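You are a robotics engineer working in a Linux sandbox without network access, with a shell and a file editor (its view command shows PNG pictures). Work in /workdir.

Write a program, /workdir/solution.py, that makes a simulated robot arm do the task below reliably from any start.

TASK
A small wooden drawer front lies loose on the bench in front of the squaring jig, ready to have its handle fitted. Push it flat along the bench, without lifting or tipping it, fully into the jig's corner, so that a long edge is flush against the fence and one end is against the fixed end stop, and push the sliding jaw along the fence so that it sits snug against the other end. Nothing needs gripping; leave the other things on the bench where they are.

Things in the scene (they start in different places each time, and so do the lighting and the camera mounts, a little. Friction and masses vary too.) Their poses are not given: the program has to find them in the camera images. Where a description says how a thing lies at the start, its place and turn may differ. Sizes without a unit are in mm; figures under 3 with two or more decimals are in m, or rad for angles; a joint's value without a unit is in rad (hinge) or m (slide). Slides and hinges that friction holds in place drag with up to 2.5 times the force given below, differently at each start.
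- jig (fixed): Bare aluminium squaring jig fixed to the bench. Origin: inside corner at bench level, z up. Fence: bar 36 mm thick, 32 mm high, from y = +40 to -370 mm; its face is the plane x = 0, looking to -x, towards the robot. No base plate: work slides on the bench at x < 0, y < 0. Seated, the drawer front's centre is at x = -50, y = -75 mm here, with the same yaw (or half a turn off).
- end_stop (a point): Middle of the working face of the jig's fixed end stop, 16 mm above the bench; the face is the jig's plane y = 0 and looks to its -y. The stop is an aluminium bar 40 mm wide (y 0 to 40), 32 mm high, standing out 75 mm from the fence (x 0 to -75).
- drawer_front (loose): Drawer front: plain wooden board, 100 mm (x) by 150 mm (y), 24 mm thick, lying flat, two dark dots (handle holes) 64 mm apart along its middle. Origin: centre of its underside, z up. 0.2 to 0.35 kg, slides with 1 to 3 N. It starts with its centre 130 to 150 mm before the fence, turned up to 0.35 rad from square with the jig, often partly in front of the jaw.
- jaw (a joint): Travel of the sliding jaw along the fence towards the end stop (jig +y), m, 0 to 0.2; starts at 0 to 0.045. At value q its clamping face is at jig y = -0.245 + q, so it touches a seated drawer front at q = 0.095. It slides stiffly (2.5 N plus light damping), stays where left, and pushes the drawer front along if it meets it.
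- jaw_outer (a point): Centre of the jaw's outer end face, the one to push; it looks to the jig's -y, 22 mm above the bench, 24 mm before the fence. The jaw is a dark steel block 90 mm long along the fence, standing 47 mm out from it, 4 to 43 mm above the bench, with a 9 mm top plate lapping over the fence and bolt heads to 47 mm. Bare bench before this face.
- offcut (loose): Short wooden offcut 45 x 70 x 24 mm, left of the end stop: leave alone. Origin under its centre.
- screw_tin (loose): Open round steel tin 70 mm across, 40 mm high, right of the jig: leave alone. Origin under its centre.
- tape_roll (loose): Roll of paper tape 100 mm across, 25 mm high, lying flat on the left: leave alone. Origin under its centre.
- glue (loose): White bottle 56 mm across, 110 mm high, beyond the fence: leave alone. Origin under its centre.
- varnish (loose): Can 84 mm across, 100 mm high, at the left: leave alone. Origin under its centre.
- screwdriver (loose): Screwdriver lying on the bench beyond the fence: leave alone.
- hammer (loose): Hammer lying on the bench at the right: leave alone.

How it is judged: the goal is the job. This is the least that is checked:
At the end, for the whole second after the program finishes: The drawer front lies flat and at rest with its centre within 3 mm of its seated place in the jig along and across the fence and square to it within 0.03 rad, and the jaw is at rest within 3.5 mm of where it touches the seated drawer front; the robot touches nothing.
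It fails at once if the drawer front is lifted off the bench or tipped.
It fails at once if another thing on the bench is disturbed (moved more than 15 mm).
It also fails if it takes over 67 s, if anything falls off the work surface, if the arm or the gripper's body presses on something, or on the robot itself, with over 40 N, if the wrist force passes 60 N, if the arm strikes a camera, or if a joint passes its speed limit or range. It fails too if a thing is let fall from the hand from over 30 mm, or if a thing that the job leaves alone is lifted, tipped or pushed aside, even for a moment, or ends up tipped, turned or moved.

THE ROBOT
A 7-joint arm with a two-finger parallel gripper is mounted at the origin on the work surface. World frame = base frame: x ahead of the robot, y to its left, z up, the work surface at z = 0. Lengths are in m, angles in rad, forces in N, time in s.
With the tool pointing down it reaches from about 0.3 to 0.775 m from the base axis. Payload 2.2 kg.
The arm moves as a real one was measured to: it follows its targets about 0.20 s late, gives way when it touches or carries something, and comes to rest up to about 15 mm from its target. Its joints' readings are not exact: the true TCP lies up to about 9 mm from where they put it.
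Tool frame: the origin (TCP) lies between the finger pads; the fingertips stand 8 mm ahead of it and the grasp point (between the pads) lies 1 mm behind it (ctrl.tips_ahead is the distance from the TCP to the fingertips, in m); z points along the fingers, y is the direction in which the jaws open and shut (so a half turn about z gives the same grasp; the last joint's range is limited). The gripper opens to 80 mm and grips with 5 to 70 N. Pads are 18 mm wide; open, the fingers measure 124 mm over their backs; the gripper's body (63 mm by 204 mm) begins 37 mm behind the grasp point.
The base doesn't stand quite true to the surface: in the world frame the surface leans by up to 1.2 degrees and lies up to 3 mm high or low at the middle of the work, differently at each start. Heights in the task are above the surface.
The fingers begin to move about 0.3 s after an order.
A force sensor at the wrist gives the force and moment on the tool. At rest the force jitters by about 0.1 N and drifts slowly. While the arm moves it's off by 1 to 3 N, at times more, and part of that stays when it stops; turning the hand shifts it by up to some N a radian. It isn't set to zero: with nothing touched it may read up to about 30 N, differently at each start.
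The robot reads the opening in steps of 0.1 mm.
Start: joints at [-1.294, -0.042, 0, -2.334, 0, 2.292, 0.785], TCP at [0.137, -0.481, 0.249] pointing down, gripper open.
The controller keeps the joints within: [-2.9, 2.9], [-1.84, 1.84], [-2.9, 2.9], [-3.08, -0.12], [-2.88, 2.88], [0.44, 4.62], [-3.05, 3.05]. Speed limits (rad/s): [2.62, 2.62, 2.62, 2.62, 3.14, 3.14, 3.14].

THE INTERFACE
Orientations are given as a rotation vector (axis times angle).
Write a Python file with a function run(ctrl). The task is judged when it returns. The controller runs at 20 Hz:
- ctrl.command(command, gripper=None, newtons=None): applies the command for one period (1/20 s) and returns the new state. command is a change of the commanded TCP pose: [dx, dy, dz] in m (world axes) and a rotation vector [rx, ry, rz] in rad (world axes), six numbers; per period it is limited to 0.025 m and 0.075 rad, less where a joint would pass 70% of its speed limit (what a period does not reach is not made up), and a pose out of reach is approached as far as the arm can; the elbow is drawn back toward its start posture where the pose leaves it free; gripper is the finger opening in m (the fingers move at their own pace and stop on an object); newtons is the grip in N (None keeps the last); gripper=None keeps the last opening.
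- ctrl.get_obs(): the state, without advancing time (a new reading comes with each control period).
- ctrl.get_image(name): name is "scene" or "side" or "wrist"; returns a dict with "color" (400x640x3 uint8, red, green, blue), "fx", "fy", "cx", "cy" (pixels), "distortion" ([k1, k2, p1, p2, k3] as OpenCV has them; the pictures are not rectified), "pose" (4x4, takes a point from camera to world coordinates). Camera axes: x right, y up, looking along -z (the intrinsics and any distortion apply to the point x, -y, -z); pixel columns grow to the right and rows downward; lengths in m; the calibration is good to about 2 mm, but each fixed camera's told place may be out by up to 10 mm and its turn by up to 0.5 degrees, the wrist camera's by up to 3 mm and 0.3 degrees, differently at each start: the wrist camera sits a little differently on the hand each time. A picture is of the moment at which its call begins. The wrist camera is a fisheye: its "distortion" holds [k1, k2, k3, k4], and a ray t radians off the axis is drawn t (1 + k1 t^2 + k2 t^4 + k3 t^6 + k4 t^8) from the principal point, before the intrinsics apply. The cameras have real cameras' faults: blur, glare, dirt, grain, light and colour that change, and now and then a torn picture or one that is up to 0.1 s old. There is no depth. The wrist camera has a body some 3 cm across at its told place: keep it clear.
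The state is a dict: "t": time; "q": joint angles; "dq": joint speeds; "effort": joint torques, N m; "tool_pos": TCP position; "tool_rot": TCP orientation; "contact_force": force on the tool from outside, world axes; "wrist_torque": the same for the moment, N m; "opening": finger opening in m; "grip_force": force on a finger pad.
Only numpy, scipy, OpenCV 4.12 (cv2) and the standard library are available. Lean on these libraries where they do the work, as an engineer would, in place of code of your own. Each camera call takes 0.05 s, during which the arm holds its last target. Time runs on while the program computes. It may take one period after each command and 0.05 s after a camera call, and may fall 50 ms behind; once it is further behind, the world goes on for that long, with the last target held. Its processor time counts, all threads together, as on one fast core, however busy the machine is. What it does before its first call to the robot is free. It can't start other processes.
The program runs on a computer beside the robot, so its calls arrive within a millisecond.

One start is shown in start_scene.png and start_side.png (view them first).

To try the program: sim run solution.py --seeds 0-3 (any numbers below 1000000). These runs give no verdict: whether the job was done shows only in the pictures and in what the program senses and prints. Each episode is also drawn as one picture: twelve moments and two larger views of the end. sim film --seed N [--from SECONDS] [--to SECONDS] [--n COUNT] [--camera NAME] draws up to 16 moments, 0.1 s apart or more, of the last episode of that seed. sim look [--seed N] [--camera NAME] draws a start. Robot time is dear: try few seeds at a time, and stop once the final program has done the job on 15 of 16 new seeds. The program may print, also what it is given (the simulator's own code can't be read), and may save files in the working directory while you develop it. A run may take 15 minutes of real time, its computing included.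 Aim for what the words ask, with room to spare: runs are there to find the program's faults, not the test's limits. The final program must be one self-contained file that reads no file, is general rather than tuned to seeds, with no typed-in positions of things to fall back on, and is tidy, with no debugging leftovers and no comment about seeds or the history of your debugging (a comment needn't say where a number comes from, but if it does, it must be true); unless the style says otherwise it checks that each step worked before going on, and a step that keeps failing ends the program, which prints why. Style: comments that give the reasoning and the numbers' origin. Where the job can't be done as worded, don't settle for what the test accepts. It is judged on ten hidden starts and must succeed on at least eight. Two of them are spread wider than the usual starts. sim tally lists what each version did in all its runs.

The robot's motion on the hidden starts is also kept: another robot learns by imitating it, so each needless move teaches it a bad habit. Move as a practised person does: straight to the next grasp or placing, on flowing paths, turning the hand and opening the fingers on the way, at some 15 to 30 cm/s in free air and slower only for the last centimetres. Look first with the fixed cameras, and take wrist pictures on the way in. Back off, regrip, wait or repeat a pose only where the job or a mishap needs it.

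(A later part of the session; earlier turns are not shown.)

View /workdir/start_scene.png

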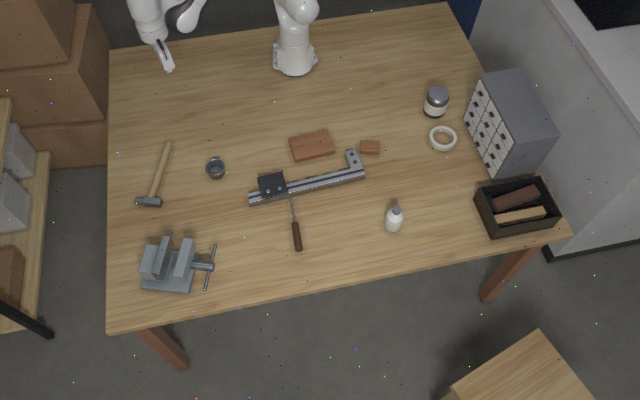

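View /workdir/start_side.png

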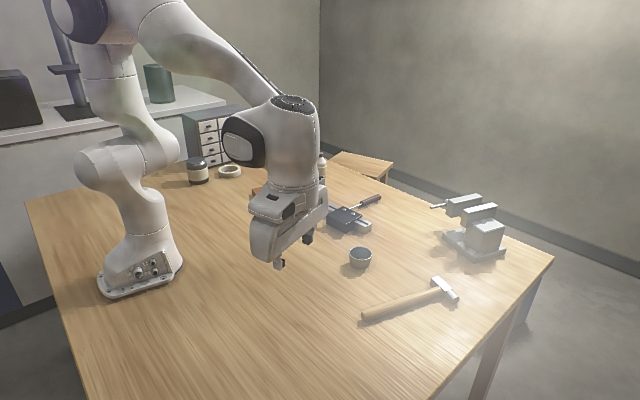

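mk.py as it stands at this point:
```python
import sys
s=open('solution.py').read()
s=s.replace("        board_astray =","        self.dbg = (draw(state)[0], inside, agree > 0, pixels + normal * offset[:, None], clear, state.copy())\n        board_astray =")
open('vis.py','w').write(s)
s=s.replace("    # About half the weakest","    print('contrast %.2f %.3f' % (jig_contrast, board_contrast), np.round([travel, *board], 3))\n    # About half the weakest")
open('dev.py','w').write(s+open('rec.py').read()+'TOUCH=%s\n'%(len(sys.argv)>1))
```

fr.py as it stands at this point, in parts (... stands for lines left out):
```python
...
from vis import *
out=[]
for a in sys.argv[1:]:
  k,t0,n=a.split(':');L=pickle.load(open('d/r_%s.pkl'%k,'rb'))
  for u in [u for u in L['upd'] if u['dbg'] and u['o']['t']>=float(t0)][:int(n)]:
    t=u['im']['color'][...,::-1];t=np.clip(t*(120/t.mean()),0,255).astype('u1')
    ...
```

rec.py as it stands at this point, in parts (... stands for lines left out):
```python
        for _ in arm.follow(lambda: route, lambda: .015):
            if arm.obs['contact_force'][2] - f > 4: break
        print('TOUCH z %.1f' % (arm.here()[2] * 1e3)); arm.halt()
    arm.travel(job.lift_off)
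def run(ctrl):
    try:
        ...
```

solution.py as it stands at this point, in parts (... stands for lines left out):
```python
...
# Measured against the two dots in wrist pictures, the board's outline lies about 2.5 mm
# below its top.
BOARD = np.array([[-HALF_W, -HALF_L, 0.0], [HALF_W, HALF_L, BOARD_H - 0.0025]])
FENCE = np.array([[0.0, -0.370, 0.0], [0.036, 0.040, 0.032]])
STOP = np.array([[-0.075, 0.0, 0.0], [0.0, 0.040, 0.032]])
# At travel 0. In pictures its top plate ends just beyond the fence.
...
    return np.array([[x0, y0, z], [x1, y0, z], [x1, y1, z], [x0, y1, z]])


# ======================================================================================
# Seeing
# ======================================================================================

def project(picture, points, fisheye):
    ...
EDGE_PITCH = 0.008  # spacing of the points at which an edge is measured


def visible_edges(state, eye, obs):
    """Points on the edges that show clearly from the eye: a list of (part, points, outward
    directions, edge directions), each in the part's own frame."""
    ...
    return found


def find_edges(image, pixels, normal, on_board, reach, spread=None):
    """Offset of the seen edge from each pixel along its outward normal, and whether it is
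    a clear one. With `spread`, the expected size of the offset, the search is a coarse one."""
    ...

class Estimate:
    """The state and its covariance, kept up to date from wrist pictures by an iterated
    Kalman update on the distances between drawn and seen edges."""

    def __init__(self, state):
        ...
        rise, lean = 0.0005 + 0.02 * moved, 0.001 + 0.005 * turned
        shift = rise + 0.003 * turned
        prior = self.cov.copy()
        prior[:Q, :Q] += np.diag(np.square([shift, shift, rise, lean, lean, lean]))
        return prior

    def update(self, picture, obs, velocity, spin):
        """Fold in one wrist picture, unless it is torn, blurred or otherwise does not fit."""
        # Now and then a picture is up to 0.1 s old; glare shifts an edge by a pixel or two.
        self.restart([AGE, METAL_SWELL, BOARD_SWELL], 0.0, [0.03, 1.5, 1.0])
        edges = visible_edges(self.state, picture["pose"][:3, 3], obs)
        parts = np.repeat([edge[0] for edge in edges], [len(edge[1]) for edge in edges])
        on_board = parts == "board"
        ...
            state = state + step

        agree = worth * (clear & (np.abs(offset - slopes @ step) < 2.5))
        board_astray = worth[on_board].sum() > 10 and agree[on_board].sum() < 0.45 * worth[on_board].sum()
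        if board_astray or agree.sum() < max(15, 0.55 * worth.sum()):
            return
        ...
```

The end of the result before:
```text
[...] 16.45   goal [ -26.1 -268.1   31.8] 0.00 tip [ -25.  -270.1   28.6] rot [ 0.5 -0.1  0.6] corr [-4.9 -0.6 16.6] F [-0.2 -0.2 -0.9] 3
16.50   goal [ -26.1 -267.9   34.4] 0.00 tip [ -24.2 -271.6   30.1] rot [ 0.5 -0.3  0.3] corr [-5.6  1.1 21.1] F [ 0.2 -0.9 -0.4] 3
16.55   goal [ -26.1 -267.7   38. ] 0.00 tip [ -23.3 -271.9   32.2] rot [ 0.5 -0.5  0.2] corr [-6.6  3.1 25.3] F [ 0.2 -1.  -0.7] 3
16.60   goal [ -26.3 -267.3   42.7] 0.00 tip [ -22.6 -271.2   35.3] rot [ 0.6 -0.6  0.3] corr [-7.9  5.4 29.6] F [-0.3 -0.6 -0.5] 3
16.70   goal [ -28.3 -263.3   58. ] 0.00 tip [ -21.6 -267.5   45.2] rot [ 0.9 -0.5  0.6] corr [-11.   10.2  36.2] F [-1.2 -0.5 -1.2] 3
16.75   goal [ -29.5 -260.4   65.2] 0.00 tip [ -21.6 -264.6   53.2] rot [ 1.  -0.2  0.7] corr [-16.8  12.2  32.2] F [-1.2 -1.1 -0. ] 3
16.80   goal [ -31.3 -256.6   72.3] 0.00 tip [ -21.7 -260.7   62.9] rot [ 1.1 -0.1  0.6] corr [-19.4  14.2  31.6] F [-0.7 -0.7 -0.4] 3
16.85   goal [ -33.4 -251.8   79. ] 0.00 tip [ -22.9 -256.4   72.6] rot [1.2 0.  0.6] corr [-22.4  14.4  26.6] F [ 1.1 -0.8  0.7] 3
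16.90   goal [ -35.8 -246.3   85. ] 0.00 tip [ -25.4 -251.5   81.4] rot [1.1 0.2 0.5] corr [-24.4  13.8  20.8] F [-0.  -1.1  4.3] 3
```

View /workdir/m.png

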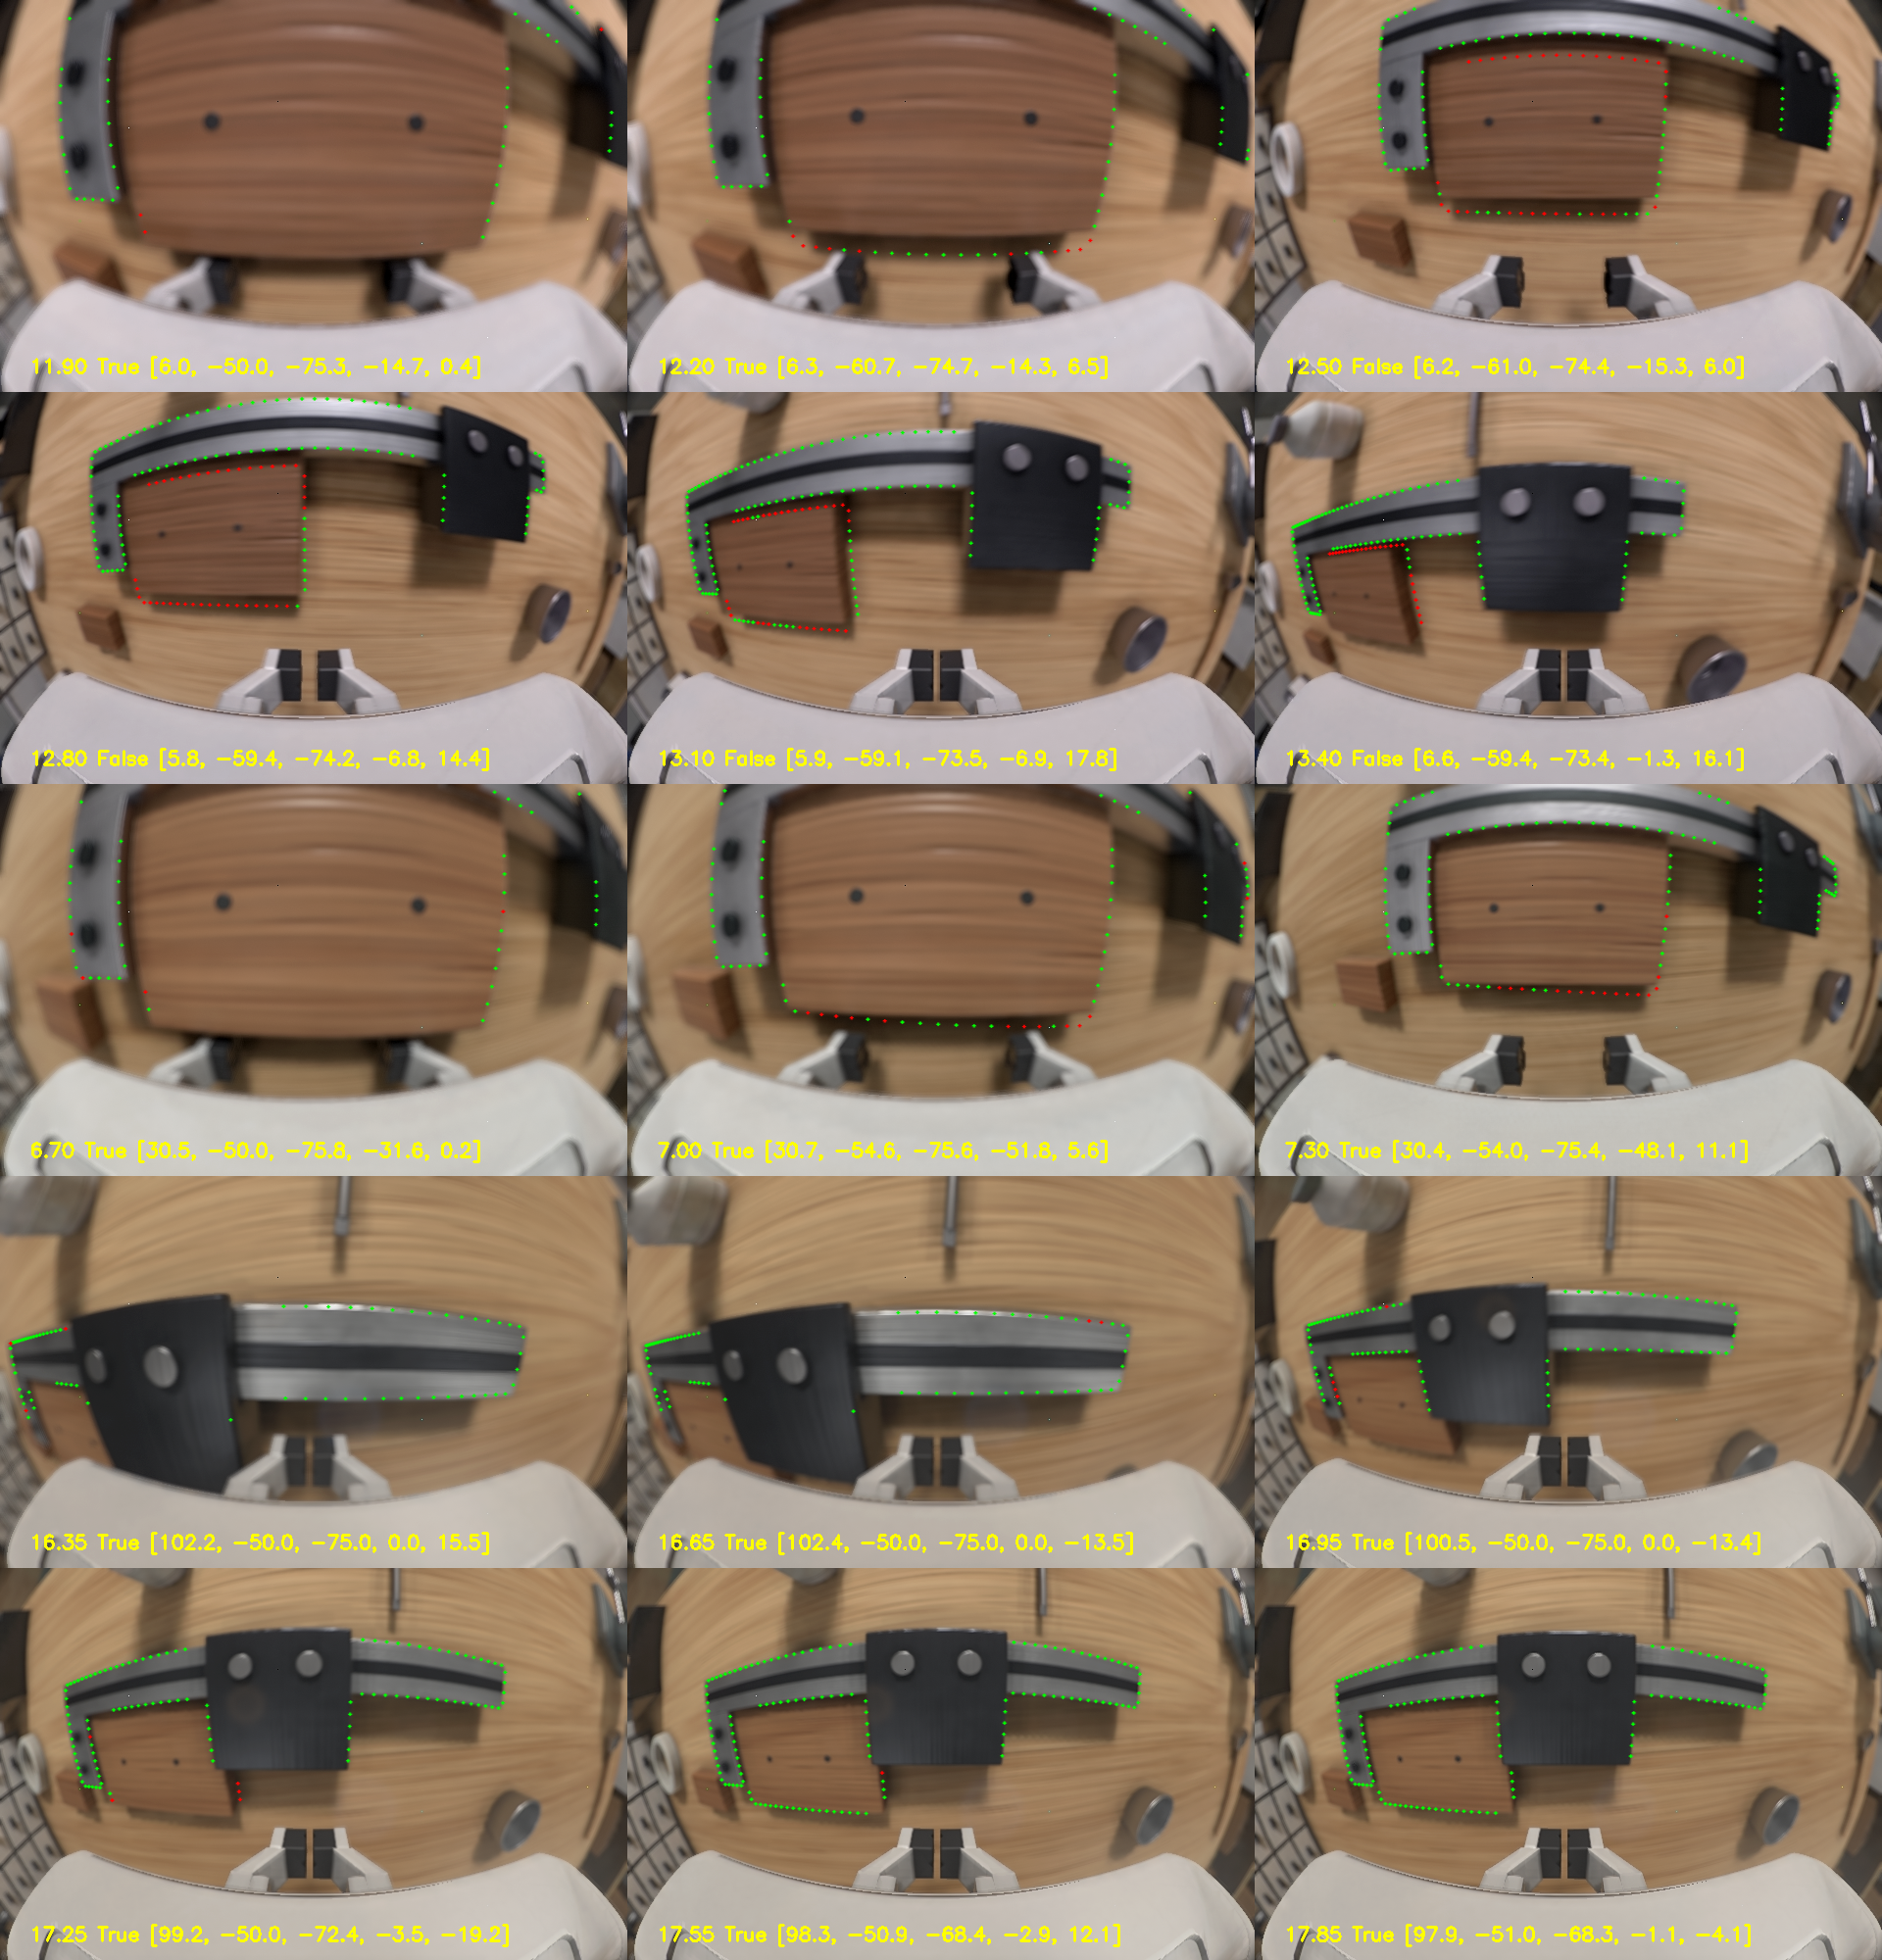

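```bash
cd /workdir; python3 - <<'E'
s=open('solution.py').read()
s=s.replace('''FENCE = np.array(''','''DOTS = np.array([[0.0, -0.032, BOARD_H], [0.0, 0.032, BOARD_H]])
FENCE = np.array(''',1)
a=s.index("def visible_edges");b=s.index("def find_edges")
s=s[:a]+'''def edge_points(box, eye):
    """Rows (point, outward direction, edge direction) along a box's outline as seen from
    the eye, all in the box's own frame."""
    corners, rows = outline(box), []
    for a, b in zip(corners, np.roll(corners, -1, axis=0)):
        length = np.linalg.norm(b - a)
        along = (b - a) / length
        out = np.array([along[1], -along[0], 0.0])
        if box is JAW and out[0] != 0:  # only its two ends tell the jaw's travel
            continue
        points = a + np.outer(np.linspace(0.005, length - 0.005, round(length / EDGE_PITCH)), along)
        # The metal's sides mirror the bench, so its outline is that of its top. The
        # board's sides are red too: where one is seen, the outline is its foot.
        if box is BOARD and (eye - a) @ out > 0:
            points[:, 2] = 0
        rows.append(np.hstack([points, np.tile([*out, *along], (len(points), 1))]))
    return np.vstack(rows)


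def visible_marks(state, eye, obs):
    """What shows clearly from the eye, as a list of (kind, part, rows like edge_points').
    A dot is measured in two directions, so it has two rows."""
    world = frames(state)
    tool = (Rotation.from_rotvec(obs["tool_rot"]).as_matrix(), obs["tool_pos"])
    gap = obs["opening"] / 2
    finger = np.array([[-FINGER_HALF_WIDTH, gap, HAND[1, 2]], [FINGER_HALF_WIDTH, gap + FINGER_THICKNESS, 0.008]])
    gripper = [HAND, finger, np.sort(finger * [1, -1, 1], axis=0)]
    metal = [("jig", FENCE), ("jig", STOP), ("jaw", JAW)]
    found = []
    for part, box in metal + [("board", BOARD), ("board", DOTS)]:
        rot, origin = world[part]
        if box is DOTS:
            rows = np.array([[*dot, *axes] for dot in DOTS for axes in ([1, 0, 0, 0, 1, 0], [0, 1, 0, 1, 0, 0])])
        else:
            rows = edge_points(box, (eye - origin) @ rot)
        points = rows[:, :3] @ rot.T + origin
        clear = np.ones(len(points), bool)
        for other_part, other in metal:  # other metal, before or behind an edge, confuses it
            if other is not box:
                # Nothing stands above the jaw, so only the top faces behind it matter.
                confusing = outline(other)[[0, 2]] if box is JAW else other
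                clear &= ~hits(confusing, world[other_part], 0.004, eye, points)
        for piece in gripper:
            clear &= ~hits(piece, tool, 0.004, eye, points)
        if box is DOTS or clear.sum() >= 4:  # a stray point or two cannot outvote a false edge
            found.append(("dot" if box is DOTS else part, part, rows[clear]))
    return found


def find_dot(image, pixel, axes):
    """The pixel of the dark dot within 16 mm of `pixel`, or None. `axes` are the pixel
    steps per metre along the board's two axes; the board is redrawn flat with them."""
    grid = np.arange(-0.024, 0.0241, 0.0005)
    patch = pixel + grid[:, None, None] * axes[0] + grid[None, :, None] * axes[1]
    red = cv2.remap(image, patch.astype(np.float32), None, cv2.INTER_LINEAR, borderMode=cv2.BORDER_REPLICATE)[..., 0]
    level = cv2.GaussianBlur(np.log(red.astype(np.float32) + 6), (0, 0), 3)
    # A dot (about 6 mm across) is darker than the wood 6 mm away on every side; grain and
    # shadows' edges are not.
    ring = np.round(12 * np.array([turn(a)[:2, 0] for a in np.arange(8) * np.pi / 4])).astype(int)
    depth = (np.min([np.roll(level, shift, axis=(0, 1)) for shift in ring], axis=0) - level)[16:-16, 16:-16]
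    if depth.max() < 0.15:
        return None
    _, labels = cv2.connectedComponents((depth > 0.5 * depth.max()).astype(np.uint8))
    return patch[16:-16, 16:-16][labels == labels.flat[depth.argmax()]].mean(0)


'''+s[b:]
a=s.index("        edges = visible_edges(");b=s.index("# ======================================================================================\n# Moving")
s=s[:a]+'''        marks = visible_marks(self.state, picture["pose"][:3, 3], obs)
        kinds = np.repeat([kind for kind, _, _ in marks], [len(rows) for _, _, rows in marks])
        on_board, on_dot = kinds == "board", kinds == "dot"

        def draw(state, outward=0.0, along=0.0):
            world = frames(state)
            points = np.vstack([(rows[:, :3] + outward * rows[:, 3:6] + along * rows[:, 6:]) @ world[part][0].T
                                + world[part][1] for _, part, rows in marks])
            # Seen from where the camera was earlier, things lie further along its motion.
            points += state[AGE] * (velocity + np.cross(spin, points - obs["tool_pos"]))
            return project(picture, points, fisheye=True)

        if len(kinds) < 15 or draw(self.state)[1].sum() < 15:
            return
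        prior = self.prior(picture["pose"])
        state, information, tiny = self.state.copy(), np.linalg.inv(prior), 1e-5
        for reach, coarse in ((36, True), (12, True), (6, False), (5, False)):  # pixels to each side
            pixels, inside = draw(state)
            tangent = (draw(state, along=tiny)[0] - pixels) / tiny
            scale = np.linalg.norm(tangent, axis=1) + 1e-9
            normal = tangent[:, ::-1] * [1, -1] / scale[:, None]
            normal *= np.sign(np.sum((draw(state, outward=tiny)[0] - pixels) * normal, axis=1))[:, None]
            spread = None
            if coarse:  # the fine steps are too small to change the slopes
                slopes = np.column_stack([np.sum((draw(state + tiny * e)[0] - pixels) * normal, axis=1) / tiny
                                          for e in np.eye(len(state))[:METAL_SWELL]] + [~on_board & ~on_dot, on_board])
                spread = np.sqrt(np.einsum("ij,jk,ik->i", slopes, prior, slopes)) + 3
            pixels = pixels + normal * (slopes[:, METAL_SWELL:] @ state[METAL_SWELL:])[:, None]
            offset, clear = find_edges(picture["color"], pixels, normal, on_board, reach, spread)
            for pair in np.flatnonzero(on_dot).reshape(-1, 2):
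                dot = find_dot(picture["color"], pixels[pair[0]], tangent[pair]) if inside[pair[0]] else None
                clear[pair] = dot is not None
                if dot is not None:
                    offset[pair] = normal[pair] @ (dot - pixels[pair[0]])

            # Far points crowd together in a fisheye, and then count for less than one each. The
            # board's shadow is reddish and can pass for its edge, so a dot outweighs a whole edge.
            worth = inside * np.minimum(scale * EDGE_PITCH / 6, 1) ** 2 * np.where(on_dot, 20, 1)
            step = np.zeros(len(state))
            for width in np.geomspace(reach, max(reach / 6, 1.5), 6):  # narrowing weights shed false edges
                # A point is trusted to 2 pixels only, because neighbours share their errors.
                weight = worth * clear / (1 + ((offset - slopes @ step) / width) ** 2) / 2.0 ** 2
                hessian = information + slopes.T @ (slopes * weight[:, None])
                step = np.linalg.solve(hessian, slopes.T @ (weight * offset) + information @ (self.state - state))
            state = state + step

        agree = worth * (clear & (np.abs(offset - slopes @ step) < 2.5))
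        kinds[on_dot] = "board"
        support = {part: (agree[kinds == part].sum(), worth[kinds == part].sum()) for part in ("jig", "jaw", "board")}
        # A part that is well in view and mostly does not fit spoils the picture.
        if agree.sum() < 15 or any(shown > 15 and fits < 0.45 * shown for fits, shown in support.values()):
            return
        self.state, self.cov, self.last_pose = state, np.linalg.inv(hessian), picture["pose"]
        self.seen.update(part for part, (fits, _) in support.items() if fits > 4)


'''+s[b:]
s=s.replace('''        kinds = np.repeat([kind for kind, _, _ in marks], [len(rows) for _, _, rows in marks])
''','''        kinds = np.repeat([kind for kind, _, _ in marks], [len(rows) for _, _, rows in marks])
''').replace('''        kinds[on_dot] = "board"
''','').replace('''        on_board, on_dot = kinds == "board", kinds == "dot"
''','''        parts = np.repeat([part for _, part, _ in marks], [len(rows) for _, _, rows in marks])
        on_board, on_dot = kinds == "board", kinds == "dot"
''').replace("(agree[kinds == part].sum(), worth[kinds == part].sum())","(agree[parts == part].sum(), worth[parts == part].sum())")
s=s.replace('''        prior[:Q, :Q] += np.diag(np.square([shift, shift, rise, lean, lean, lean]))
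''','''        # Jaw and board stay put, but a little slack lets good pictures overrule an early poor one.
        prior[:AGE, :AGE] += np.diag(np.square([shift, shift, rise, lean, lean, lean, 0.0005, 0.0005, 0.0005, 0.004]))
''')
s=s.replace("distances between drawn and seen edges","distances between drawn and seen edges and dots")
open('solution.py','w').write(s)
s=open('mk.py').read().replace("        board_astray =","        support = {")
open('mk.py','w').write(s)
E
sed -i 's/    arm.travel(job.lift_off)/    up = job.lift_off(); arm.travel(lambda: up)/' rec.py
python3 mk.py; cat > rp.py <<'E'
import pickle,sys,time
from vis import *
np.set_printoptions(precision=1,suppress=True,linewidth=220)
for k in sys.argv[2:]:
    L=pickle.load(open('d/r_%s.pkl'%k,'rb'));e=Estimate(survey(L['scene'][-1]));pc=None;print(k,e.state[:10]*1e3)
    for u in L['upd']:
        if pc is not None:
            for i in range(Q,AGE):
                if abs(u['c0'][i,i]-pc[i,i])>1e-12 and u['c0'][i,i]>pc[i,i]: e.restart([i],u['s0'][i],u['c0'][i,i]**.5)
        pc=u['c'].copy() if u['r'] else u['c0'].copy()
        e.dbg=None;lp=e.last_pose;e.seen.clear();t=time.process_time();e.update(u['im'],u['o'],u['v'],u['w']);t=time.process_time()-t
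        u['dbg']=e.dbg;u['r2']=dict(e.seen)
        if e.dbg and 'v' in sys.argv[1]: print('%.2f %.3f'%(u['o']['t'],t),e.state[:11]*1e3,e.state[11:],list(e.seen),e.dbg[2][-4:]*1)
    for u in L['upd']: u['r']=u['r2']
    pickle.dump(L,open('d/r_x%s.pkl'%k,'wb'))
E
OMP_NUM_THREADS=1 python3 rp.py v 146192 143824 148209
```

```text
146192 [ 666.2  246.1    0.   -80.     0.     0.    28.  -131.7 -169.4 -175. ]
2.50 0.042 [ 666.2  246.1    0.   -80.     0.     0.    28.  -131.7 -169.4 -175.     0. ] [0. 0.] [] [0 0 0 0]
2.80 0.041 [ 668.5  230.    -2.3  -74.6   -1.2    1.7   28.  -131.4 -171.  -161.7  -15.7] [0.  0.1] ['board'] [0 0 0 0]
3.10 0.043 [ 670.7  225.7    2.   -71.7   -3.5   -3.4   29.1 -133.3 -170.9 -163.    -5.5] [ 0.6 -0.3] ['jig', 'jaw', 'board'] [0 0 0 0]
3.40 0.050 [ 674.   225.4    0.6  -77.2   -8.2   -7.    29.  -134.3 -167.5 -153.    -6.1] [ 0.2 -0.7] ['jig', 'jaw', 'board'] [1 1 0 0]
3.70 0.050 [ 680.8  223.8    2.4  -94.8  -13.6    1.6   29.  -137.1 -167.6 -149.4   -6. ] [ 0.2 -0.3] ['jig', 'jaw', 'board'] [1 1 0 0]
4.00 0.047 [ 680.6  223.3    1.7 -100.8  -16.4   -4.2   28.3 -137.4 -168.  -147.5   -8.6] [ 1.3 -0.1] ['jig', 'board'] [1 1 0 0]
4.30 0.045 [ 679.6  224.1    3.2 -103.5  -19.6   -6.3   27.9 -137.  -168.5 -147.1  -13.4] [ 2.2 -0. ] ['jig', 'board'] [1 1 0 0]
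6.70 0.039 [ 679.7  233.8    5.9 -104.4  -22.3   -5.7   27.8 -136.9 -168.3 -145.4 -102.8] [1.3 0. ] ['jig', 'board'] [0 0 1 1]
7.00 0.028 [ 679.4  242.2    6.7 -104.8  -24.    -4.7   27.8 -136.5 -167.6 -144.4   15.4] [ 1.9 -0.3] ['jig', 'board'] [0 0 1 1]
7.30 0.033 [ 679.4  242.2    6.7 -104.8  -24.    -4.7   27.8 -136.5 -167.6 -144.4    0. ] [0. 0.] [] [0 0 1 1]
7.60 0.034 [ 679.4  242.2    6.7 -104.8  -24.    -4.7   27.8 -136.5 -167.6 -144.4    0. ] [0. 0.] [] [0 0 1 1]
7.90 0.035 [ 679.4  242.2    6.7 -104.8  -24.    -4.7   27.8 -136.5 -167.6 -144.4    0. ] [0. 0.] [] [0 0 1 1]
8.20 0.037 [ 679.4  242.2    6.7 -104.8  -24.    -4.7   27.8 -136.5 -167.6 -144.4    0. ] [0. 0.] [] [0 0 1 1]
8.50 0.037 [ 679.4  242.2    6.7 -104.8  -24.    -4.7   27.8 -136.5 -167.6 -144.4    0. ] [0. 0.] [] [0 0 1 1]
8.80 0.039 [ 679.4  242.2    6.7 -104.8  -24.    -4.7   27.8 -136.5 -167.6 -144.4    0. ] [0. 0.] [] [0 0 1 1]
9.10 0.042 [ 679.4  242.2    6.7 -104.8  -24.    -4.7   27.8 -136.5 -167.6 -144.4    0. ] [0. 0.] [] [0 0 1 1]
11.85 0.029 [ 679.4  242.2    6.7 -104.8  -24.    -4.7   27.8 -136.5 -167.6 -144.4    0. ] [0. 0.] [] [0 0 0 0]
12.15 0.029 [ 679.4  242.2    6.7 -104.8  -24.    -4.7   27.8 -136.5 -167.6 -144.4    0. ] [0. 0.] [] [0 0 0 0]
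12.45 0.030 [ 679.4  242.2    6.7 -104.8  -24.    -4.7   27.8 -136.5 -167.6 -144.4    0. ] [0. 0.] [] [0 0 0 0]
12.75 0.030 [ 679.4  242.2    6.7 -104.8  -24.    -4.7   27.8 -136.5 -167.6 -144.4    0. ] [0. 0.] [] [0 0 0 0]
13.05 0.027 [ 679.4  242.2    6.7 -104.8  -24.    -4.7   27.8 -136.5 -167.6 -144.4    0. ] [0. 0.] [] [0 0 0 0]
13.35 0.027 [ 674.3  231.1    2.  -100.2  -21.7   -0.8   28.2 -137.3 -166.8 -145.4   25. ] [ 0.6 -0.4] ['jig', 'jaw'] [0 0 0 0]
13.65 0.024 [ 674.6  227.9    0.5 -100.   -21.7   -2.7   28.4 -137.3 -166.7 -145.1   20.5] [1.3 0. ] ['jig', 'jaw'] [0 1 1 1]
16.35 0.023 [ 674.   227.2   -0.9  -99.   -21.7   -4.7   28.2 -137.3 -166.9 -144.8    4.6] [1.3 0. ] ['jig'] [1 1 1 1]
16.65 0.022 [ 674.1  226.9   -0.9  -98.9  -22.    -4.6   28.2 -137.3 -166.9 -144.9   -2.6] [1.5 0. ] ['jig'] [1 1 1 1]
16.95 0.022 [ 676.   226.7    0.6 -100.1  -22.9   -4.1   28.2 -137.3 -166.9 -144.8    5.4] [0.3 0. ] ['jig'] [0 0 0 0]
17.25 0.025 [ 676.   226.7    0.6 -100.1  -22.9   -4.1   28.2 -137.3 -166.9 -144.8    0. ] [0. 0.] [] [0 0 0 0]
17.55 0.026 [ 676.   226.7    0.6 -100.1  -22.9   -4.1   28.2 -137.3 -166.9 -144.8    0. ] [0. 0.] [] [0 0 0 0]
17.85 0.026 [ 676.   226.7    0.6 -100.1  -22.9   -4.1   28.2 -137.3 -166.9 -144.8    0. ] [0. 0.] [] [0 0 0 0]
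143824 [ 679.9  182.     0.    40.     0.     0.     7.  -137.7 -141.4  175. ]
2.05 0.065 [ 679.9  182.     0.    40.     0.     0.     7.  -137.7 -141.4  175.     0. ] [0. 0.] [] [0 0 0 0]
2.35 0.054 [ 679.9  182.     0.    40.     0.     0.     7.  -137.7 -141.4  175.     0. ] [0. 0.] [] [0 0 0 0]
2.95 0.055 [ 679.9  182.     0.    40.     0.     0.     7.  -137.7 -141.4  175.     0. ] [0. 0.] [] [0 0 0 0]
3.25 0.056 [ 679.9  177.9    4.4   42.7   -0.4   -4.2    6.1 -139.1 -141.1  166.6    0.9] [0.4 0. ] ['jig', 'board'] [0 0 0 0]
3.55 0.065 [ 683.2  178.6    2.    42.1  -13.2   -5.     5.8 -142.1 -139.9  166.2   -2.5] [ 0.2 -0.6] ['jig', 'jaw', 'board'] [1 1 0 0]
3.85 0.062 [ 683.   179.9    2.7   43.6  -11.3   -5.6    5.7 -142.3 -139.7  167.4   -5.1] [0.2 0.2] ['jig', 'jaw', 'board'] [1 1 0 0]
4.15 0.070 [ 685.8  179.     1.4   34.9  -19.7  -11.8    5.2 -143.  -139.1  159.5    1.3] [ 0.6 -0.4] ['jig', 'board'] [1 1 1 1]
4.45 0.045 [ 684.5  180.8    1.7   34.   -30.3  -14.2    5.  -142.2 -139.6  158.1   -4. ] [ 1.1 -0.6] ['jig', 'board'] [1 1 0 0]
4.75 0.034 [ 683.3  181.4    3.    35.3  -35.5  -12.3    5.  -141.7 -139.5  158.3   -7. ] [ 1.2 -0.5] ['jig', 'board'] [1 1 0 0]
6.65 0.036 [ 681.4  178.7    6.    35.3  -41.7  -11.7    4.9 -141.3 -139.9  160.3   59.1] [ 2.1 -0.7] ['jig', 'board'] [1 0 1 1]
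6.95 0.037 [ 681.6  173.4    6.4   34.5  -41.7  -11.2    4.9 -141.1 -140.6  158.2    3.9] [1.4 0.4] ['jig', 'board'] [0 0 1 1]
7.25 0.037 [ 681.6  173.4    6.4   34.5  -41.7  -11.2    4.9 -141.1 -140.6  158.2    0. ] [0. 0.] [] [0 0 1 1]
7.55 0.037 [ 681.6  173.4    6.4   34.5  -41.7  -11.2    4.9 -141.1 -140.6  158.2    0. ] [0. 0.] [] [0 0 1 1]
7.85 0.037 [ 681.6  173.4    6.4   34.5  -41.7  -11.2    4.9 -141.1 -140.6  158.2    0. ] [0. 0.] [] [0 0 1 1]
8.15 0.041 [ 681.6  173.4    6.4   34.5  -41.7  -11.2    4.9 -141.1 -140.6  158.2    0. ] [0. 0.] [] [0 0 1 1]
8.45 0.039 [ 681.6  173.4    6.4   34.5  -41.7  -11.2    4.9 -141.1 -140.6  158.2    0. ] [0. 0.] [] [0 0 1 1]
8.75 0.041 [ 681.6  173.4    6.4   34.5  -41.7  -11.2    4.9 -141.1 -140.6  158.2    0. ] [0. 0.] [] [0 0 1 1]
9.05 0.045 [ 681.6  173.4    6.4   34.5  -41.7  -11.2    4.9 -141.1 -140.6  158.2    0. ] [0. 0.] [] [0 0 1 1]
11.90 0.037 [ 681.6  173.4    6.4   34.5  -41.7  -11.2    4.9 -141.1 -140.6  158.2    0. ] [0. 0.] [] [0 0 0 0]
12.20 0.038 [ 681.6  173.4    6.4   34.5  -41.7  -11.2    4.9 -141.1 -140.6  158.2    0. ] [0. 0.] [] [0 0 0 0]
12.50 0.039 [ 681.6  173.4    6.4   34.5  -41.7  -11.2    4.9 -141.1 -140.6  158.2    0. ] [0. 0.] [] [0 0 0 0]
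12.80 0.038 [ 681.6  173.4    6.4   34.5  -41.7  -11.2    4.9 -141.1 -140.6  158.2    0. ] [0. 0.] [] [0 0 0 0]
13.10 0.041 [ 681.6  173.4    6.4   34.5  -41.7  -11.2    4.9 -141.1 -140.6  158.2    0. ] [0. 0.] [] [0 0 0 0]
13.40 0.039 [ 683.9  178.5    0.4   31.5  -37.4   -6.8    5.2 -142.3 -140.4  157.9   -0.9] [ 0.1 -0.6] ['jig', 'jaw'] [0 0 0 0]
13.70 0.036 [ 682.6  180.4   -0.2   32.1  -37.3   -8.8    5.2 -142.3 -140.6  158.     7.5] [0.2 0. ] ['jig', 'jaw'] [1 1 1 1]
14.00 0.034 [ 682.2  180.9   -1.5   32.3  -39.   -13.9    4.5 -142.3 -141.1  158.8   34.9] [1.6 0. ] ['jig'] [1 1 1 1]
14.30 0.034 [ 682.4  180.7   -3.6   32.9  -39.7  -16.8    4.1 -142.3 -141.4  159.2  -11.7] [1.2 0. ] ['jig'] [1 1 1 1]
14.60 0.034 [ 683.   180.7   -3.6   32.3  -39.4  -16.6    4.4 -142.3 -141.3  159.2   -4.3] [1.3 0. ] ['jig', 'jaw'] [1 1 1 1]
14.90 0.035 [ 682.8  180.9   -1.5   32.4  -37.1  -15.3    3.8 -143.6 -141.4  157.    -0.5] [ 0.1 -0.6] ['jig', 'jaw'] [0 0 1 1]
15.20 0.035 [ 682.8  180.9   -1.5   32.4  -37.1  -15.3    3.8 -143.6 -141.4  157.     0. ] [0. 0.] [] [0 0 0 0]
15.50 0.036 [ 682.8  180.9   -1.5   32.4  -37.1  -15.3    3.8 -143.6 -141.4  157.     0. ] [0. 0.] [] [0 0 0 0]
15.80 0.047 [ 682.8  180.9   -1.5   32.4  -37.1  -15.3    3.8 -143.6 -141.4  157.     0. ] [0. 0.] [] [0 0 0 0]
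16.10 0.036 [ 682.8  180.9   -1.5   32.4  -37.1  -15.3    3.8 -143.6 -141.4  157.     0. ] [0. 0.] [] [1 0 0 0]
16.40 0.036 [ 682.8  180.9   -1.5   32.4  -37.1  -15.3    3.8 -143.6 -141.4  157.     0. ] [0. 0.] [] [0 1 0 0]
17.95 0.035 [ 682.8  180.9   -1.5   32.4  -37.1  -15.3    3.8 -143.6 -141.4  157.     0. ] [0. 0.] [] [0 0 0 0]
18.25 0.035 [ 682.8  180.9   -1.5   32.4  -37.1  -15.3    3.8 -143.6 -141.4  157.     0. ] [0. 0.] [] [0 0 0 0]
18.55 0.040 [ 682.8  180.9   -1.5   32.4  -37.1  -15.3    3.8 -143.6 -141.4  157.     0. ] [0. 0.] [] [0 0 0 0]
18.85 0.037 [ 682.8  180.9   -1.5   32.4  -37.1  -15.3    3.8 -143.6 -141.4  157.     0. ] [0. 0.] [] [0 0 0 0]
19.15 0.037 [ 682.8  180.9   -1.5   32.4  -37.1  -15.3    3.8 -143.6 -141.4  157.     0. ] [0. 0.] [] [0 0 0 0]
19.45 0.035 [ 683.6  180.2   -0.6   31.9  -37.   -14.3    4.  -144.3 -141.3  155.3    2.2] [ 0.2 -0.4] ['jig', 'jaw'] [0 0 0 0]
19.75 0.032 [ 682.8  180.4   -0.9   32.4  -36.4  -14.     4.3 -144.3 -141.3  155.3    5.5] [0.2 0. ] ['jig', 'jaw'] [1 1 1 1]
20.05 0.031 [ 682.2  180.7   -2.1   32.5  -37.2  -16.1    4.1 -144.3 -141.4  155.4   30.9] [1.4 0. ] ['jig'] [1 1 1 1]
20.35 0.030 [ 682.3  180.6   -3.9   32.9  -37.8  -17.6    3.9 -144.3 -141.5  155.5  -11.2] [1.2 0. ] ['jig'] [1 1 1 1]
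20.65 0.032 [ 682.9  180.8   -3.9   32.5  -37.7  -17.5    4.1 -144.3 -141.5  155.5   -3. ] [1.2 0. ] ['jig', 'jaw'] [1 1 1 1]
20.95 0.035 [ 682.8  181.    -2.1   32.8  -37.6  -16.7    3.9 -145.3 -141.5  151.1   -1.5] [ 0.1 -0.5] ['jig', 'jaw'] [0 0 0 0]
21.25 0.034 [ 682.8  181.    -2.1   32.8  -37.6  -16.7    3.9 -145.3 -141.5  151.1    0. ] [0. 0.] [] [0 0 0 0]
21.55 0.037 [ 682.8  181.    -2.1   32.8  -37.6  -16.7    3.9 -145.3 -141.5  151.1    0. ] [0. 0.] [] [0 0 0 0]
21.85 0.050 [ 682.8  181.    -2.1   32.8  -37.6  -16.7    3.9 -145.3 -141.5  151.1    0. ] [0. 0.] [] [0 0 0 0]
22.15 0.035 [ 682.8  181.    -2.1   32.8  -37.6  -16.7    3.9 -145.3 -141.5  151.1    0. ] [0. 0.] [] [0 0 0 0]
22.45 0.036 [ 682.8  181.    -2.1   32.8  -37.6  -16.7    3.9 -145.3 -141.5  151.1    0. ] [0. 0.] [] [1 1 0 0]
23.95 0.038 [ 682.8  181.    -2.1   32.8  -37.6  -16.7    3.9 -145.3 -141.5  151.1    0. ] [0. 0.] [] [0 0 0 0]
24.25 0.036 [ 682.8  181.    -2.1   32.8  -37.6  -16.7    3.9 -145.3 -141.5  151.1    0. ] [0. 0.] [] [0 0 0 0]
24.55 0.034 [ 682.8  181.    -2.1   32.8  -37.6  -16.7    3.9 -145.3 -141.5  151.1    0. ] [0. 0.] [] [0 0 0 0]
24.85 0.035 [ 682.8  181.    -2.1   32.8  -37.6  -16.7    3.9 -145.3 -141.5  151.1    0. ] [0. 0.] [] [0 0 0 0]
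25.15 0.038 [ 682.8  181.    -2.1   32.8  -37.6  -16.7    3.9 -145.3 -141.5  151.1    0. ] [0. 0.] [] [0 0 0 0]
25.45 0.034 [ 683.5  180.6   -0.6   32.4  -38.3  -15.7    3.8 -145.6 -141.5  148.4    3. ] [ 0.2 -0.2] ['jig', 'jaw'] [0 0 0 0]
25.75 0.034 [ 682.9  180.4   -0.8   32.8  -37.9  -15.4    4.1 -145.6 -141.4  148.4    4.9] [0.1 0. ] ['jig', 'jaw'] [1 1 1 1]
26.05 0.032 [ 682.3  180.9   -1.9   32.7  -38.6  -17.2    3.9 -145.6 -141.5  148.4   32. ] [1.4 0. ] ['jig'] [1 1 1 1]
148209 [ 642.2  125.8    0.   -90.     0.     0.    26.  -143.2 -108.1  280. ]
1.40 0.052 [ 642.2  125.8    0.   -90.     0.     0.    26.  -143.2 -108.1  280.     0. ] [0. 0.] [] [0 0 0 0]
1.70 0.053 [ 642.2  125.8    0.   -90.     0.     0.    26.  -143.2 -108.1  280.     0. ] [0. 0.] [] [0 0 0 0]
2.00 0.052 [ 642.2  125.8    0.   -90.     0.     0.    26.  -143.2 -108.1  280.     0. ] [0. 0.] [] [0 0 0 0]
2.30 0.055 [ 663.5  120.6   -1.5  -91.1    3.7   -7.5   26.  -141.9 -106.9  264.4  -10.6] [-0.1  0.3] ['jig', 'board'] [1 1 1 1]
2.60 0.053 [ 664.6  120.2    0.2  -91.8    9.2  -11.2   26.  -142.8 -108.2  261.7   -4.1] [0.  0.1] ['jig', 'board'] [1 1 1 1]
2.90 0.053 [ 665.2  121.6    1.   -91.9   11.5  -14.4   29.3 -142.8 -108.8  259.9   -5.2] [-0.2  0.1] ['jig', 'board'] [1 1 1 1]
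3.20 0.052 [ 664.1  121.3    1.8  -95.2   14.2  -13.8   29.7 -142.5 -108.9  255.4    2.6] [-0.1 -0.3] ['jig', 'jaw', 'board'] [1 1 1 1]
3.50 0.054 [ 663.2  121.9    2.4  -94.3   16.4  -10.4   30.1 -142.8 -108.3  252.3    7.7] [-0.2 -0.5] ['jig', 'jaw', 'board'] [1 1 1 1]
6.70 0.038 [ 663.2  121.9    2.4  -94.3   16.4  -10.4   30.1 -142.8 -108.3  252.3    0. ] [0. 0.] [] [0 0 0 0]
7.00 0.037 [ 663.2  121.9    2.4  -94.3   16.4  -10.4   30.1 -142.8 -108.3  252.3    0. ] [0. 0.] [] [0 0 1 1]
7.30 0.041 [ 663.2  121.9    2.4  -94.3   16.4  -10.4   30.1 -142.8 -108.3  252.3    0. ] [0. 0.] [] [0 0 0 0]
7.60 0.038 [ 663.2  121.9    2.4  -94.3   16.4  -10.4   30.1 -142.8 -108.3  252.3    0. ] [0. 0.] [] [0 0 0 0]
7.90 0.037 [ 663.2  121.9    2.4  -94.3   16.4  -10.4   30.1 -142.8 -108.3  252.3    0. ] [0. 0.] [] [0 0 0 0]
8.20 0.035 [ 662.7  119.8   -0.4  -99.    15.8  -11.8   29.8 -143.  -109.   256.1   18.9] [0.5 0. ] ['jig', 'jaw'] [1 1 1 1]
8.50 0.036 [ 661.8  118.2   -1.9  -99.4   16.8  -15.1   29.1 -142.9 -109.6  256.5   13.2] [0.6 0. ] ['jig', 'jaw'] [1 1 1 1]
8.80 0.034 [ 661.5  117.8   -5.   -99.1   18.3  -20.5   28.3 -142.7 -110.4  256.6   18.4] [1.4 0. ] ['jig'] [1 1 1 0]
9.10 0.033 [ 661.7  117.9   -5.1  -99.    18.7  -22.    28.1 -142.6 -110.6  256.6   -4. ] [1.4 0. ] ['jig'] [1 1 1 1]
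9.40 0.035 [ 662.5  117.8   -4.5  -99.5   17.9  -21.6   28.1 -142.6 -110.7  256.8   -1.3] [0.5 0. ] ['jig', 'jaw'] [1 0 0 0]
9.70 0.038 [ 662.5  117.8   -4.5  -99.5   17.9  -21.6   28.1 -142.6 -110.7  256.8    0. ] [0. 0.] [] [0 0 0 0]
10.00 0.039 [ 662.5  117.8   -4.5  -99.5   17.9  -21.6   28.1 -142.6 -110.7  256.8    0. ] [0. 0.] [] [0 0 0 0]
10.30 0.046 [ 662.5  117.8   -4.5  -99.5   17.9  -21.6   28.1 -142.6 -110.7  256.8    0. ] [0. 0.] [] [0 0 0 0]
10.60 0.038 [ 662.5  117.8   -4.5  -99.5   17.9  -21.6   28.1 -142.6 -110.7  256.8    0. ] [0. 0.] [] [0 1 0 0]
10.90 0.037 [ 662.5  117.8   -4.5  -99.5   17.9  -21.6   28.1 -142.6 -110.7  256.8    0. ] [0. 0.] [] [0 0 1 0]
12.70 0.036 [ 662.5  117.8   -4.5  -99.5   17.9  -21.6   28.1 -142.6 -110.7  256.8    0. ] [0. 0.] [] [0 0 0 0]
13.00 0.038 [ 662.5  117.8   -4.5  -99.5   17.9  -21.6   28.1 -142.6 -110.7  256.8    0. ] [0. 0.] [] [0 0 1 1]
13.30 0.038 [ 662.5  117.8   -4.5  -99.5   17.9  -21.6   28.1 -142.6 -110.7  256.8    0. ] [0. 0.] [] [0 0 0 0]
13.60 0.039 [ 662.5  117.8   -4.5  -99.5   17.9  -21.6   28.1 -142.6 -110.7  256.8    0. ] [0. 0.] [] [0 0 0 0]
13.90 0.037 [ 662.5  117.8   -4.5  -99.5   17.9  -21.6   28.1 -142.6 -110.7  256.8    0. ] [0. 0.] [] [0 0 0 0]
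14.20 0.035 [ 663.3  117.8   -3.3  -99.8   16.7  -21.4   28.2 -142.5 -110.7  256.9    2.8] [0.5 0. ] ['jig', 'jaw'] [0 0 0 0]
14.50 0.036 [ 662.3  118.    -3.7  -99.5   16.4  -21.9   27.9 -142.5 -110.8  256.9    3.6] [0.6 0. ] ['jig', 'jaw'] [1 1 1 1]
14.80 0.033 [ 661.6  117.9   -5.7  -98.9   16.1  -24.6   27.6 -142.4 -111.   256.9   15.3] [1.3 0. ] ['jig'] [1 1 1 1]
15.10 0.032 [ 661.7  118.    -5.8  -98.7   16.1  -24.7   27.6 -142.4 -111.   256.9   -6. ] [1.6 0. ] ['jig'] [1 1 1 1]
15.40 0.033 [ 662.7  117.8   -4.8  -99.3   15.3  -24.3   27.7 -142.4 -111.   256.9    0. ] [0.4 0. ] ['jig', 'jaw'] [1 0 0 0]
15.70 0.037 [ 662.7  117.8   -4.8  -99.3   15.3  -24.3   27.7 -142.4 -111.   256.9    0. ] [0. 0.] [] [0 0 0 0]
16.00 0.038 [ 662.7  117.8   -4.8  -99.3   15.3  -24.3   27.7 -142.4 -111.   256.9    0. ] [0. 0.] [] [0 0 0 0]
16.30 0.046 [ 662.7  117.8   -4.8  -99.3   15.3  -24.3   27.7 -142.4 -111.   256.9    0. ] [0. 0.] [] [0 0 0 0]
16.60 0.038 [ 662.7  117.8   -4.8  -99.3   15.3  -24.3   27.7 -142.4 -111.   256.9    0. ] [0. 0.] [] [0 1 0 0]
16.90 0.038 [ 662.7  117.8   -4.8  -99.3   15.3  -24.3   27.7 -142.4 -111.   256.9    0. ] [0. 0.] [] [0 1 0 0]
18.50 0.037 [ 662.7  117.8   -4.8  -99.3   15.3  -24.3   27.7 -142.4 -111.   256.9    0. ] [0. 0.] [] [0 0 0 0]
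18.80 0.037 [ 662.7  117.8   -4.8  -99.3   15.3  -24.3   27.7 -142.4 -111.   256.9    0. ] [0. 0.] [] [0 0 0 1]
19.10 0.038 [ 662.7  117.8   -4.8  -99.3   15.3  -24.3   27.7 -142.4 -111.   256.9    0. ] [0. 0.] [] [0 0 0 0]
19.40 0.038 [ 662.7  117.8   -4.8  -99.3   15.3  -24.3   27.7 -142.4 -111.   256.9    0. ] [0. 0.] [] [0 0 0 0]
19.70 0.037 [ 662.7  117.8   -4.8  -99.3   15.3  -24.3   27.7 -142.4 -111.   256.9    0. ] [0. 0.] [] [0 0 0 0]
20.00 0.036 [ 663.4  117.8   -3.6  -99.7   13.7  -23.8   27.7 -141.7 -110.9  258.2    1.6] [0.5 0.2] ['jig', 'jaw'] [0 0 0 0]
20.30 0.036 [ 662.7  118.1   -3.8  -99.4   13.5  -24.    27.5 -141.6 -110.9  258.2    0.6] [0.5 0. ] ['jig', 'jaw'] [1 1 1 1]
20.60 0.035 [ 661.8  118.    -5.8  -98.8   13.   -26.2   27.2 -141.6 -111.   258.2   13.6] [1.2 0. ] ['jig'] [1 1 1 1]
```

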